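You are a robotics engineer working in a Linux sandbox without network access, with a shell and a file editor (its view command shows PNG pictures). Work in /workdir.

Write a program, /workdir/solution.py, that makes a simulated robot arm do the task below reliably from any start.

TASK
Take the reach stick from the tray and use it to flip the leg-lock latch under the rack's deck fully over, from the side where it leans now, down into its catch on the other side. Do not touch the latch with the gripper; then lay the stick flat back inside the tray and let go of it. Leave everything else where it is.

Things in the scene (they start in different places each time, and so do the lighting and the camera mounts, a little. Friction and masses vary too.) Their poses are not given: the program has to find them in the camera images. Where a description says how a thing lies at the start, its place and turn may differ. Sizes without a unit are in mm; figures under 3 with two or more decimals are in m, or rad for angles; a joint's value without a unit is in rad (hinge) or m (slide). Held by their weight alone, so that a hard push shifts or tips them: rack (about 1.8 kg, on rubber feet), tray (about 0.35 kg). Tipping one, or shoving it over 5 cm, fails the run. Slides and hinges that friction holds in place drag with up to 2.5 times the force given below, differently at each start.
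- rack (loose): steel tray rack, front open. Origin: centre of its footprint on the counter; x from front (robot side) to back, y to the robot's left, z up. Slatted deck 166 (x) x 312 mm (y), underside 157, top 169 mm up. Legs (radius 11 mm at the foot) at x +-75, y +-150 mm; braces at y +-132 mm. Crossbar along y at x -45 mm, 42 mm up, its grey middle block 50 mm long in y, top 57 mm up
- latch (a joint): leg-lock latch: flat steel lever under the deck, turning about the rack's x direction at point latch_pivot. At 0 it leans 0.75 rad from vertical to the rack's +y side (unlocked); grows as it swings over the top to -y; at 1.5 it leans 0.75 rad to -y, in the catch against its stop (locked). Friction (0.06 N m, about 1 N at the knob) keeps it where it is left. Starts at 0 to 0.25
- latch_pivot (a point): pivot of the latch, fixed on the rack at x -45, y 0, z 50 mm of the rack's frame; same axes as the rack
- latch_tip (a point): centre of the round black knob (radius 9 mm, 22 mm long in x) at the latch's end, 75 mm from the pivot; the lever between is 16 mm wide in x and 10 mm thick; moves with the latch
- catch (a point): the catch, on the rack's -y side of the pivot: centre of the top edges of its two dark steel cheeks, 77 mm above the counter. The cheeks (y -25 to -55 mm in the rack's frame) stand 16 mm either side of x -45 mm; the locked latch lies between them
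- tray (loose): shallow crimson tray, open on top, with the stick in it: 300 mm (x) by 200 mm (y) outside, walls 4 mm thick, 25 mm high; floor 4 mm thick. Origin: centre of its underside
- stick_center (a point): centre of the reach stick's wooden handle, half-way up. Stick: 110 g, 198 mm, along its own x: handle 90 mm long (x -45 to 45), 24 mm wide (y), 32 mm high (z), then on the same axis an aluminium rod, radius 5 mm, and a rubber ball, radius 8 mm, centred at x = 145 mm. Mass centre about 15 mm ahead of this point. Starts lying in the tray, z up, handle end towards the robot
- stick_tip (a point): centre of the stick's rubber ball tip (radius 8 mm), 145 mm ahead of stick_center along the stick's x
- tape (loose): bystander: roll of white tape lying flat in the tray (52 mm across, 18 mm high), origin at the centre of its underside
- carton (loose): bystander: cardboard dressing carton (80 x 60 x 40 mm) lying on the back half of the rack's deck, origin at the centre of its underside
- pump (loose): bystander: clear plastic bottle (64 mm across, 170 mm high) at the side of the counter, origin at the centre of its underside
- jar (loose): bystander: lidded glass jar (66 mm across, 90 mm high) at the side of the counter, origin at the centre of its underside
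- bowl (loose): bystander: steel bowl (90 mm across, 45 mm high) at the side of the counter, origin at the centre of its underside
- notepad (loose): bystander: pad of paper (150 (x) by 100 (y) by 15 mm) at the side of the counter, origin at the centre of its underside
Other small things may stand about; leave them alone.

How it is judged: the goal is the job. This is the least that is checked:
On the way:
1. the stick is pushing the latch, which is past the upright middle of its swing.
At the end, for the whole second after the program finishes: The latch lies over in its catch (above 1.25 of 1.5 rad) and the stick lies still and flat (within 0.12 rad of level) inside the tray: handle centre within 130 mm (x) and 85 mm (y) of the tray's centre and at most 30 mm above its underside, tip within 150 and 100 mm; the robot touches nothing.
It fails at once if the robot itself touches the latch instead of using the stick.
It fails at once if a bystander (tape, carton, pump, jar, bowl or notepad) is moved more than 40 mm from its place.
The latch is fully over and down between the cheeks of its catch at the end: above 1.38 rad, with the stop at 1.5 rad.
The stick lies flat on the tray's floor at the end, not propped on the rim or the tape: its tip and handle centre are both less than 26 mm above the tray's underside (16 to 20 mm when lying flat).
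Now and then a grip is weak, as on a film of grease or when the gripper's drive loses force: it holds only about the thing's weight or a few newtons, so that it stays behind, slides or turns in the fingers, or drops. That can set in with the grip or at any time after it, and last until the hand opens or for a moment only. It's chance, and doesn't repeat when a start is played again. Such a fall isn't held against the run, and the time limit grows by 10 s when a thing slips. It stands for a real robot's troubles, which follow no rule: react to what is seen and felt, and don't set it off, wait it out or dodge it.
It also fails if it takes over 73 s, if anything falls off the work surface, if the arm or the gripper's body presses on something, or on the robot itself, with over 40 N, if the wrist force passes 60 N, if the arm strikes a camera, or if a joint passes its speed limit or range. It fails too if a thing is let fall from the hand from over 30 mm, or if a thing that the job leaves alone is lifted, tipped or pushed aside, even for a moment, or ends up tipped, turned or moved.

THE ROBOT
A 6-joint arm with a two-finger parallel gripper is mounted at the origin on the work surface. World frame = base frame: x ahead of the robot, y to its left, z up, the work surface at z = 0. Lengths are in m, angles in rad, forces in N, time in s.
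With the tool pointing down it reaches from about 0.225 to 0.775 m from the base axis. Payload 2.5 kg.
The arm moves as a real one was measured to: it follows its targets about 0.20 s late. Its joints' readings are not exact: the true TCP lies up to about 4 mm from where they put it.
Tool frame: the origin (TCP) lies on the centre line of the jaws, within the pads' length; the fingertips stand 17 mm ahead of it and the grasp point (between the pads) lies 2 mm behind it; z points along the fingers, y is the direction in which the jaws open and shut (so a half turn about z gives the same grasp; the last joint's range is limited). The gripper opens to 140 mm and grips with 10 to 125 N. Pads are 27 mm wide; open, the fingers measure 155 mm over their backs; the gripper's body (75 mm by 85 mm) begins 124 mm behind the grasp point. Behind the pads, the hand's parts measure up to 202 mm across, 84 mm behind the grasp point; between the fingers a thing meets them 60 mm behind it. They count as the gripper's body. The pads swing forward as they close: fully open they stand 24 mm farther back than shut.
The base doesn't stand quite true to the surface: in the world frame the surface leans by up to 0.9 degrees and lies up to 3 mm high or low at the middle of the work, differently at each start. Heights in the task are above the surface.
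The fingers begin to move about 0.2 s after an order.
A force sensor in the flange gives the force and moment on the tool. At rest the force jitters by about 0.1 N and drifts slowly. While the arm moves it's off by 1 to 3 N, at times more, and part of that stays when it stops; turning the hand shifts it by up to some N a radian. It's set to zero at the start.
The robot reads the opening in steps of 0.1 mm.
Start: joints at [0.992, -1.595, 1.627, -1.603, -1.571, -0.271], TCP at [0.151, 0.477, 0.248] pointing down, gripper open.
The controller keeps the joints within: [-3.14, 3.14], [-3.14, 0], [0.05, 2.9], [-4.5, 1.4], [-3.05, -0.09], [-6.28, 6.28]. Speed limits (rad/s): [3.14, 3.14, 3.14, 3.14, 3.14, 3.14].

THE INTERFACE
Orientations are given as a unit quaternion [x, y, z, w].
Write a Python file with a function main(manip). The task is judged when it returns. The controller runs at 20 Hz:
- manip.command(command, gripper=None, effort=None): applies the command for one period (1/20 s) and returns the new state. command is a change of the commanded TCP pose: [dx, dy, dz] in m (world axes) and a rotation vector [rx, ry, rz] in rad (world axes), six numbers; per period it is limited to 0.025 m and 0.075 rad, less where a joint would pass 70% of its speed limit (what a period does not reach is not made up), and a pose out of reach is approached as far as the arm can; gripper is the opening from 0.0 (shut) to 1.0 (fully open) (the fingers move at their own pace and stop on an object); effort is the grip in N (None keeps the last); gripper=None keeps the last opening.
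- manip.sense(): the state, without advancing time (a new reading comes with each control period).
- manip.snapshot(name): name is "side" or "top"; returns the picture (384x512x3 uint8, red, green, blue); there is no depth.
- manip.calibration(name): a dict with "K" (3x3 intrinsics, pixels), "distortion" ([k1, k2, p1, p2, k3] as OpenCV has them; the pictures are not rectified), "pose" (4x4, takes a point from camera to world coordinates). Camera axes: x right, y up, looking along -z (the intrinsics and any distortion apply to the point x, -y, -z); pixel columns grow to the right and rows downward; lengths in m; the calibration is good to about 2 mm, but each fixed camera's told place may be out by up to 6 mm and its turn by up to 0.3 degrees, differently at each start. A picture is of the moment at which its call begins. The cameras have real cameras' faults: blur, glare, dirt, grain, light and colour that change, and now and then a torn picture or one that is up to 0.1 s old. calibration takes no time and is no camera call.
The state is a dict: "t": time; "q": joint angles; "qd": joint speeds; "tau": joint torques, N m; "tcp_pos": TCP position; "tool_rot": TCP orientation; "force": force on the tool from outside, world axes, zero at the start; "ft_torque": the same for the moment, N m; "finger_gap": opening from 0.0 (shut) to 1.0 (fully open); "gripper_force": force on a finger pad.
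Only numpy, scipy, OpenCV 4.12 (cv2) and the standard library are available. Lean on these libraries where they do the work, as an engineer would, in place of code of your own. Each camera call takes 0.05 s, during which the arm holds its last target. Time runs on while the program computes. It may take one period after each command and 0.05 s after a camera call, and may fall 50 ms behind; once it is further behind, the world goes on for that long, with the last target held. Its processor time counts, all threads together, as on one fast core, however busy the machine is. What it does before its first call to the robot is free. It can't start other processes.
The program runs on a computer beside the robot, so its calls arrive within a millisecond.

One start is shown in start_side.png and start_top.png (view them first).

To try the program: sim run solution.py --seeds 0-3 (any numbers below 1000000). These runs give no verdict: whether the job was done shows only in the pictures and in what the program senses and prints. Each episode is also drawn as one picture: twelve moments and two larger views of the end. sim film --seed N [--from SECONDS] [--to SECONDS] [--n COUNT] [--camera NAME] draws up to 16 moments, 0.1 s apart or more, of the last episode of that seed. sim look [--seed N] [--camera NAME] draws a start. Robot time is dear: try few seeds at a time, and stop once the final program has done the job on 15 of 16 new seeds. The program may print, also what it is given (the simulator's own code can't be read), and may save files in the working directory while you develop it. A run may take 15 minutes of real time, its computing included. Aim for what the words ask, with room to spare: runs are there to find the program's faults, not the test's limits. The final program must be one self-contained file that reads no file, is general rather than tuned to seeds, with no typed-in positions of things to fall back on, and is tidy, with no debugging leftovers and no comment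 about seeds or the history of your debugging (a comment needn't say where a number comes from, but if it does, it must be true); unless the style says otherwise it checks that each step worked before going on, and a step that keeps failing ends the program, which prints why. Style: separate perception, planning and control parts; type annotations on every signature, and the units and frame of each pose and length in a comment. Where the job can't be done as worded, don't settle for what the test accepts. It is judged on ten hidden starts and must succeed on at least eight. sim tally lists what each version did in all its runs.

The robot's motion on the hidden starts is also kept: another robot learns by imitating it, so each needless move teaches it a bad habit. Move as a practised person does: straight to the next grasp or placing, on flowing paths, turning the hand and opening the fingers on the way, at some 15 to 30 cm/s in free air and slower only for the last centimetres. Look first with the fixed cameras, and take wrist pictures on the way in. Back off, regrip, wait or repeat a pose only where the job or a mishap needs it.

View /workdir/start_side.png

View /workdir/start_top.png

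```bash
cd /workdir; ls -la; sim --help; sim run --help; sim look --help; sim film --help; nproc; python3 --version
```

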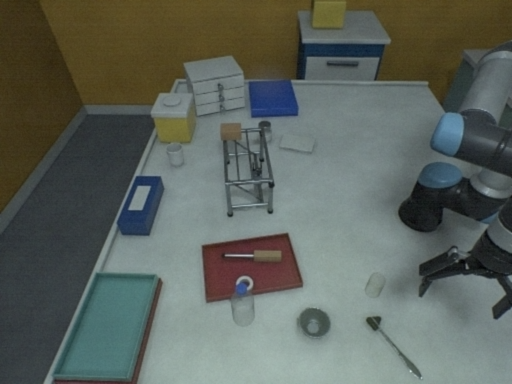

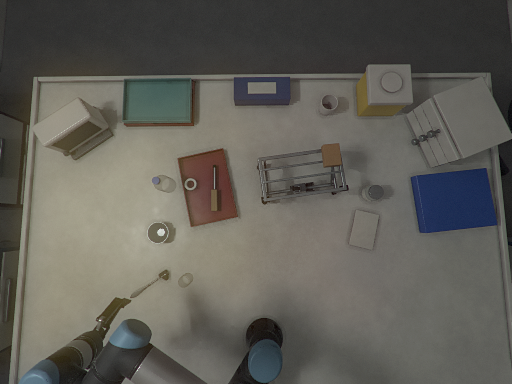

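```text
total 496
drwxr-xr-x  3 agent agent   4096 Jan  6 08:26 .
drwxr-xr-x 23 root  root    4096 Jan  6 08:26 ..
drwxr-xr-x  2 agent agent   4096 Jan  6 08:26 pics
-rw-r--r--  1 agent agent 235173 Jan  1  1970 start_side.png
-rw-r--r--  1 agent agent 254432 Jan  1  1970 start_top.png
usage: sim [-h] {run,look,film,tally} ...

positional arguments:
  {run,look,film,tally}

options:
  -h, --help            show this help message and exit
usage: sim run [-h] [--seeds SEEDS] [--film] program

positional arguments:
  program

options:
  -h, --help     show this help message and exit
  --seeds SEEDS
  --film
usage: sim look [-h] [--seed SEED] [--camera CAMERA]

options:
  -h, --help       show this help message and exit
  --seed SEED
  --camera CAMERA
usage: sim film [-h] [--seed SEED] [--from START] [--to STOP] [--n N]
                [--camera CAMERA]

options:
  -h, --help       show this help message and exit
  --seed SEED
  --from START
  --to STOP
  --n N
  --camera CAMERA
4
Python 3.13.15
```

```bash
cd /workdir; ls -la pics; sim tally; sim look --seed 1; sim look --seed 2 --camera top; ls -la pics; python3 -c "
import cv2
for n in ['side','top']:
    im=cv2.imread(f'start_{n}.png'); print(im.shape)
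    c = im[100:340,170:350] if n=='side' else im[120:260,140:400]
    cv2.imwrite(f'/tmp/z_{n}.png',cv2.resize(c,None,fx=5,fy=5,interpolation=cv2.INTER_CUBIC))
"; python3 -c "import matplotlib; print(matplotlib.__version__)"; pip list 2>/dev/null
```

View /tmp/z_side.png

View /tmp/z_top.png

```text
total 8
drwxr-xr-x 2 agent agent 4096 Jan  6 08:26 .
drwxr-xr-x 3 agent agent 4096 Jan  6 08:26 ..
no runs yet
picture: /workdir/pics/look_1.png
picture: /workdir/pics/look_2.png
total 584
drwxr-xr-x 2 agent agent   4096 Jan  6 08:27 .
drwxr-xr-x 3 agent agent   4096 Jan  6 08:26 ..
-rw-r--r-- 1 agent agent 213145 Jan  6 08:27 look_1.png
-rw-r--r-- 1 agent agent 369586 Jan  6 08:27 look_2.png
(384, 512, 3)
(384, 512, 3)
Traceback (most recent call last):
  File "<string>", line 1, in <module>
    import matplotlib; print(matplotlib.__version__)
    ^^^^^^^^^^^^^^^^^
ModuleNotFoundError: No module named 'matplotlib'
```

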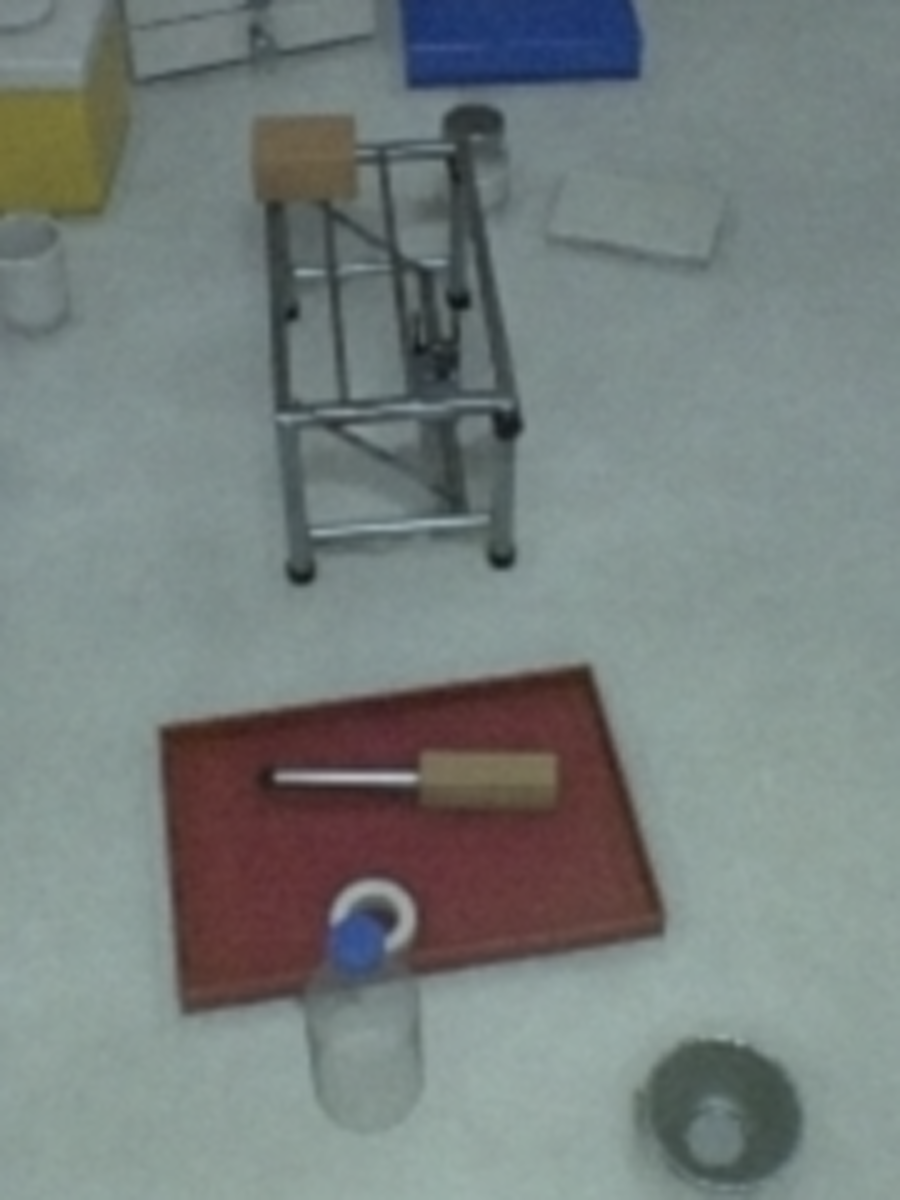

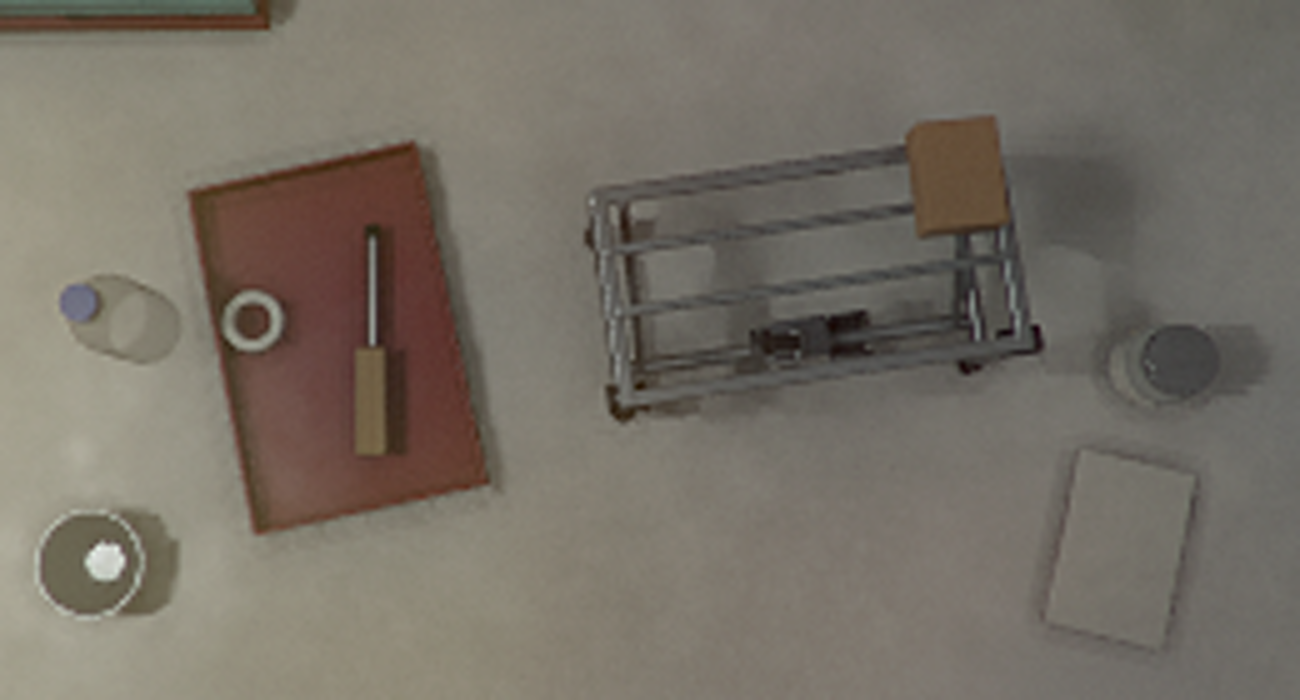

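View /workdir/pics/look_1.png

View /workdir/pics/look_2.png

```bash
cd /workdir; sim look --seed 3 --camera foo; sim look --seed 3 --camera side; python3 -c "
import cv2,glob
for f in glob.glob('pics/*'): print(f,cv2.imread(f).shape)"
```

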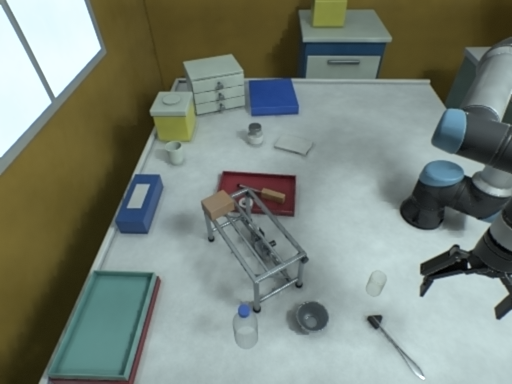

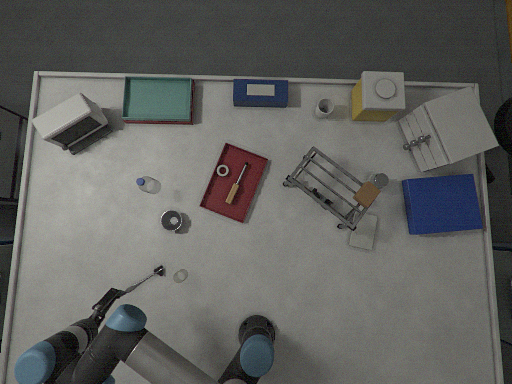

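```text
picture: /workdir/pics/look_4.png
pics/look_4.png (384, 512, 3)
pics/look_1.png (384, 512, 3)
pics/look_2.png (384, 512, 3)
refused: cameras: side, top
```

```bash
cd /workdir; mkdir -p data dev; cat > dev/capture.py <<'E'
import numpy as np, pickle, os, glob
def main(manip):
    d={'cal':{n:manip.calibration(n) for n in ('side','top')},'state':manip.sense(),'side':[],'top':[]}
    for i in range(4):
        for n in ('top','side'):
            d[n].append(manip.snapshot(n))
    import hashlib
    h=hashlib.md5(np.array(d['cal']['top']['pose']).tobytes()).hexdigest()[:8]
    print('ID',h)
    pickle.dump(d,open(f'/workdir/data/cap_{h}.pkl','wb'))
    print(d['cal'],d['state'])
E
time sim run dev/capture.py --seeds 0-1; ls data pics
```

```text
seed 0: ran (1.7 s)
  peaks (forces smoothed over 0.04 s; joint_speed as a share of its limit): {'wrist_N': 0.02, 'joint_speed': 0.0}
  printed:
    ID 8191205f
    {'side': {'K': array([[338.336,   0.   , 255.5  ],
           [  0.   , 338.336, 191.5  ],
           [  0.   ,   0.   ,   1.   ]]), 'distortion': array([-0.05,  0.06,  0.  ,  0.  ,  0.  ]), 'pose': array([[-0.99708214,  0.06359173, -0.04222901,  0.55630742],
           [-0.07480996, -0.70394927,  0.70629944,  0.81346536],
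           [ 0.01518772,  0.70739771,  0.70665254,  0.92783874],
           [ 0.        ,  0.        ,  0.        ,  1.        ]])}, 'top': {'K': array([[293.08 ,   0.   , 257.484],
           [  0.   , 293.168, 186.324],
           [  0.   ,   0.   ,   1.   ]]), 'distortion': array([-0.0326 ,  0.03686, -0.00016, -0.00024, -0.01284]), 'pose': array([[-7.33385367e-03,  9.92296256e-01, -1.23670349e-01,
             4.62717129e-01],
           [-9.99952802e-01, -8.06553239e-03, -5.41673949e-03,
            -1.06031466e-03],
           [-6.37247752e-03,  1.23624786e-01,  9.92308573e-01,
             1.25547319e+00],
           [ 0.00000000e+00,  0.00000000e+00,  0.00000000e+00,
             1.00000000e+00]])}} {'t': 0.0, 'q': array([ 0.991692, -1.5945  ,  1.6272  , -1.6035  , -1.5708  , -0.271308]), 'qd': array([ 0.00066018, -0.00081409, -0.00235759, -0.00028205, -0.00229383,
            0.00015506]), 'tau': array([ 1.64829687e-02, -2.26617717e+01, -2.36990894e+01, -2.65839688e+00,
           -4.86862498e-03,  9.24214963e-03]), 'tcp_pos': array([0.15148155, 0.47650997, 0.24819886]), 'tool_rot': array([8.07142882e-01, 5.90356136e-01, 2.36606401e-06, 1.07142847e-06]), 'force': array([0., 0., 0.]), 'ft_torque': array([-7.17702453e-05, -1.00983028e-03,  6.10856838e-04]), 'gripper_force': 0.0, 'finger_gap': 1.0004285714285712}
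seed 1: ran (1.7 s)
  peaks (forces smoothed over 0.04 s; joint_speed as a share of its limit): {'wrist_N': 0.02, 'joint_speed': 0.0}
  printed:
    ID 60f2faf5
    {'side': {'K': array([[338.336,   0.   , 255.5  ],
           [  0.   , 338.336, 191.5  ],
           [  0.   ,   0.   ,   1.   ]]), 'distortion': array([-0.05,  0.06,  0.  ,  0.  ,  0.  ]), 'pose': array([[-0.99917106,  0.02666838, -0.03075679,  0.56687773],
           [-0.04061437, -0.70440226,  0.70863808,  0.83661967],
           [-0.00276692,  0.70929983,  0.70490148,  0.93360001],
           [ 0.        ,  0.        ,  0.        ,  1.        ]])}, 'top': {'K': array([[293.08 ,   0.   , 257.484],
           [  0.   , 293.168, 186.324],
           [  0.   ,   0.   ,   1.   ]]), 'distortion': array([-0.0326 ,  0.03686, -0.00016, -0.00024, -0.01284]), 'pose': array([[-2.03811292e-02,  9.92599133e-01, -1.19714539e-01,
             4.59845042e-01],
           [-9.99791621e-01, -2.03722883e-02,  1.29780780e-03,
             2.07246882e-02],
           [-1.15065620e-03,  1.19716043e-01,  9.92807506e-01,
             1.27624928e+00],
           [ 0.00000000e+00,  0.00000000e+00,  0.00000000e+00,
             1.00000000e+00]])}} {'t': 0.0, 'q': array([ 0.991704, -1.5945  ,  1.6272  , -1.6035  , -1.5708  , -0.271296]), 'qd': array([-0.00031975,  0.00045744, -0.00204587, -0.00012698,  0.00212326,
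            0.00160413]), 'tau': array([-3.30915152e-01, -2.20738800e+01, -2.37220215e+01, -2.68214616e+00,
            1.09253559e-02,  2.16981480e-02]), 'tcp_pos': array([0.15147583, 0.47651179, 0.24819886]), 'tool_rot': array([8.07142882e-01, 5.90356136e-01, 2.36607687e-06, 1.07140008e-06]), 'force': array([0., 0., 0.]), 'ft_torque': array([0.01170451, 0.00780255, 0.00441039]), 'gripper_force': 0.0, 'finger_gap': 1.0004285714285712}
2 run
data:
cap_60f2faf5.pkl
cap_8191205f.pkl

pics:
look_1.png
look_2.png
look_4.png

real	0m8.431s
user	0m0.042s
sys	0m0.004s
```

```bash
cd /workdir; sed -i '/print(d\[/d' dev/capture.py; sed -i 's/range(4)/range(3)/' dev/capture.py; sim run dev/capture.py --seeds 2-23 | grep -E "seed|ID" | paste - - | tee data/ids.txt
python3 - <<'E'
import re,os,pickle,cv2,numpy as np
m={0:'8191205f',1:'60f2faf5'}
for l in open('data/ids.txt'):
    a=re.search(r'seed (\d+).*ID (\w+)',l)
    if a: m[int(a[1])]=a[2]
for s,h in m.items(): os.rename(f'data/cap_{h}.pkl',f'data/s{s}.pkl')
for n in ('top','side'):
  for k in range(2):
    t=[]
    for s in range(12*k,12*k+12):
        d=pickle.load(open(f'data/s{s}.pkl','rb'))
        im=d[n][0][:,:,::-1]
        im=im[100:290,110:420] if n=='top' else im[100:360,140:400]
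        im=cv2.resize(im,None,fx=1.6,fy=1.6,interpolation=cv2.INTER_CUBIC)
        cv2.putText(im,str(s),(5,20),0,0.7,(0,255,255),2); t.append(im)
    c=3 if n=='top' else 4
    cv2.imwrite(f'/tmp/m_{n}{k}.png',np.vstack([np.hstack(t[i:i+c]) for i in range(0,12,c)]))
E
```

View /tmp/m_top0.png

View /tmp/m_top1.png

View /tmp/m_side0.png

View /tmp/m_side1.png

```text
seed 2: ran (1.6 s)	    ID c0e93d52
seed 3: ran (1.6 s)	    ID 613c0f48
seed 4: ran (1.6 s)	    ID 697dd45a
seed 5: ran (1.6 s)	    ID 566dabf8
seed 6: ran (1.6 s)	    ID 094d47ba
seed 7: ran (1.6 s)	    ID df00c093
seed 8: ran (1.6 s)	    ID c49157cd
seed 9: ran (1.6 s)	    ID d681d9c6
seed 10: ran (1.6 s)	    ID bbb037ac
seed 11: ran (1.6 s)	    ID 31ba8b72
seed 12: ran (1.6 s)	    ID 6e7156c7
seed 13: ran (1.6 s)	    ID 8b6b529d
seed 14: ran (1.6 s)	    ID 264c0f9d
seed 15: ran (1.6 s)	    ID 82d3bec8
seed 16: ran (1.6 s)	    ID b5943123
seed 17: ran (1.6 s)	    ID d0baf730
seed 18: ran (1.6 s)	    ID 8d68312b
seed 19: ran (1.6 s)	    ID 1d4cca56
seed 20: ran (1.6 s)	    ID df72adfa
seed 21: ran (1.6 s)	    ID a19c57d7
seed 22: ran (1.6 s)	    ID 88af5481
seed 23: ran (1.6 s)	    ID dcca1f3f
```

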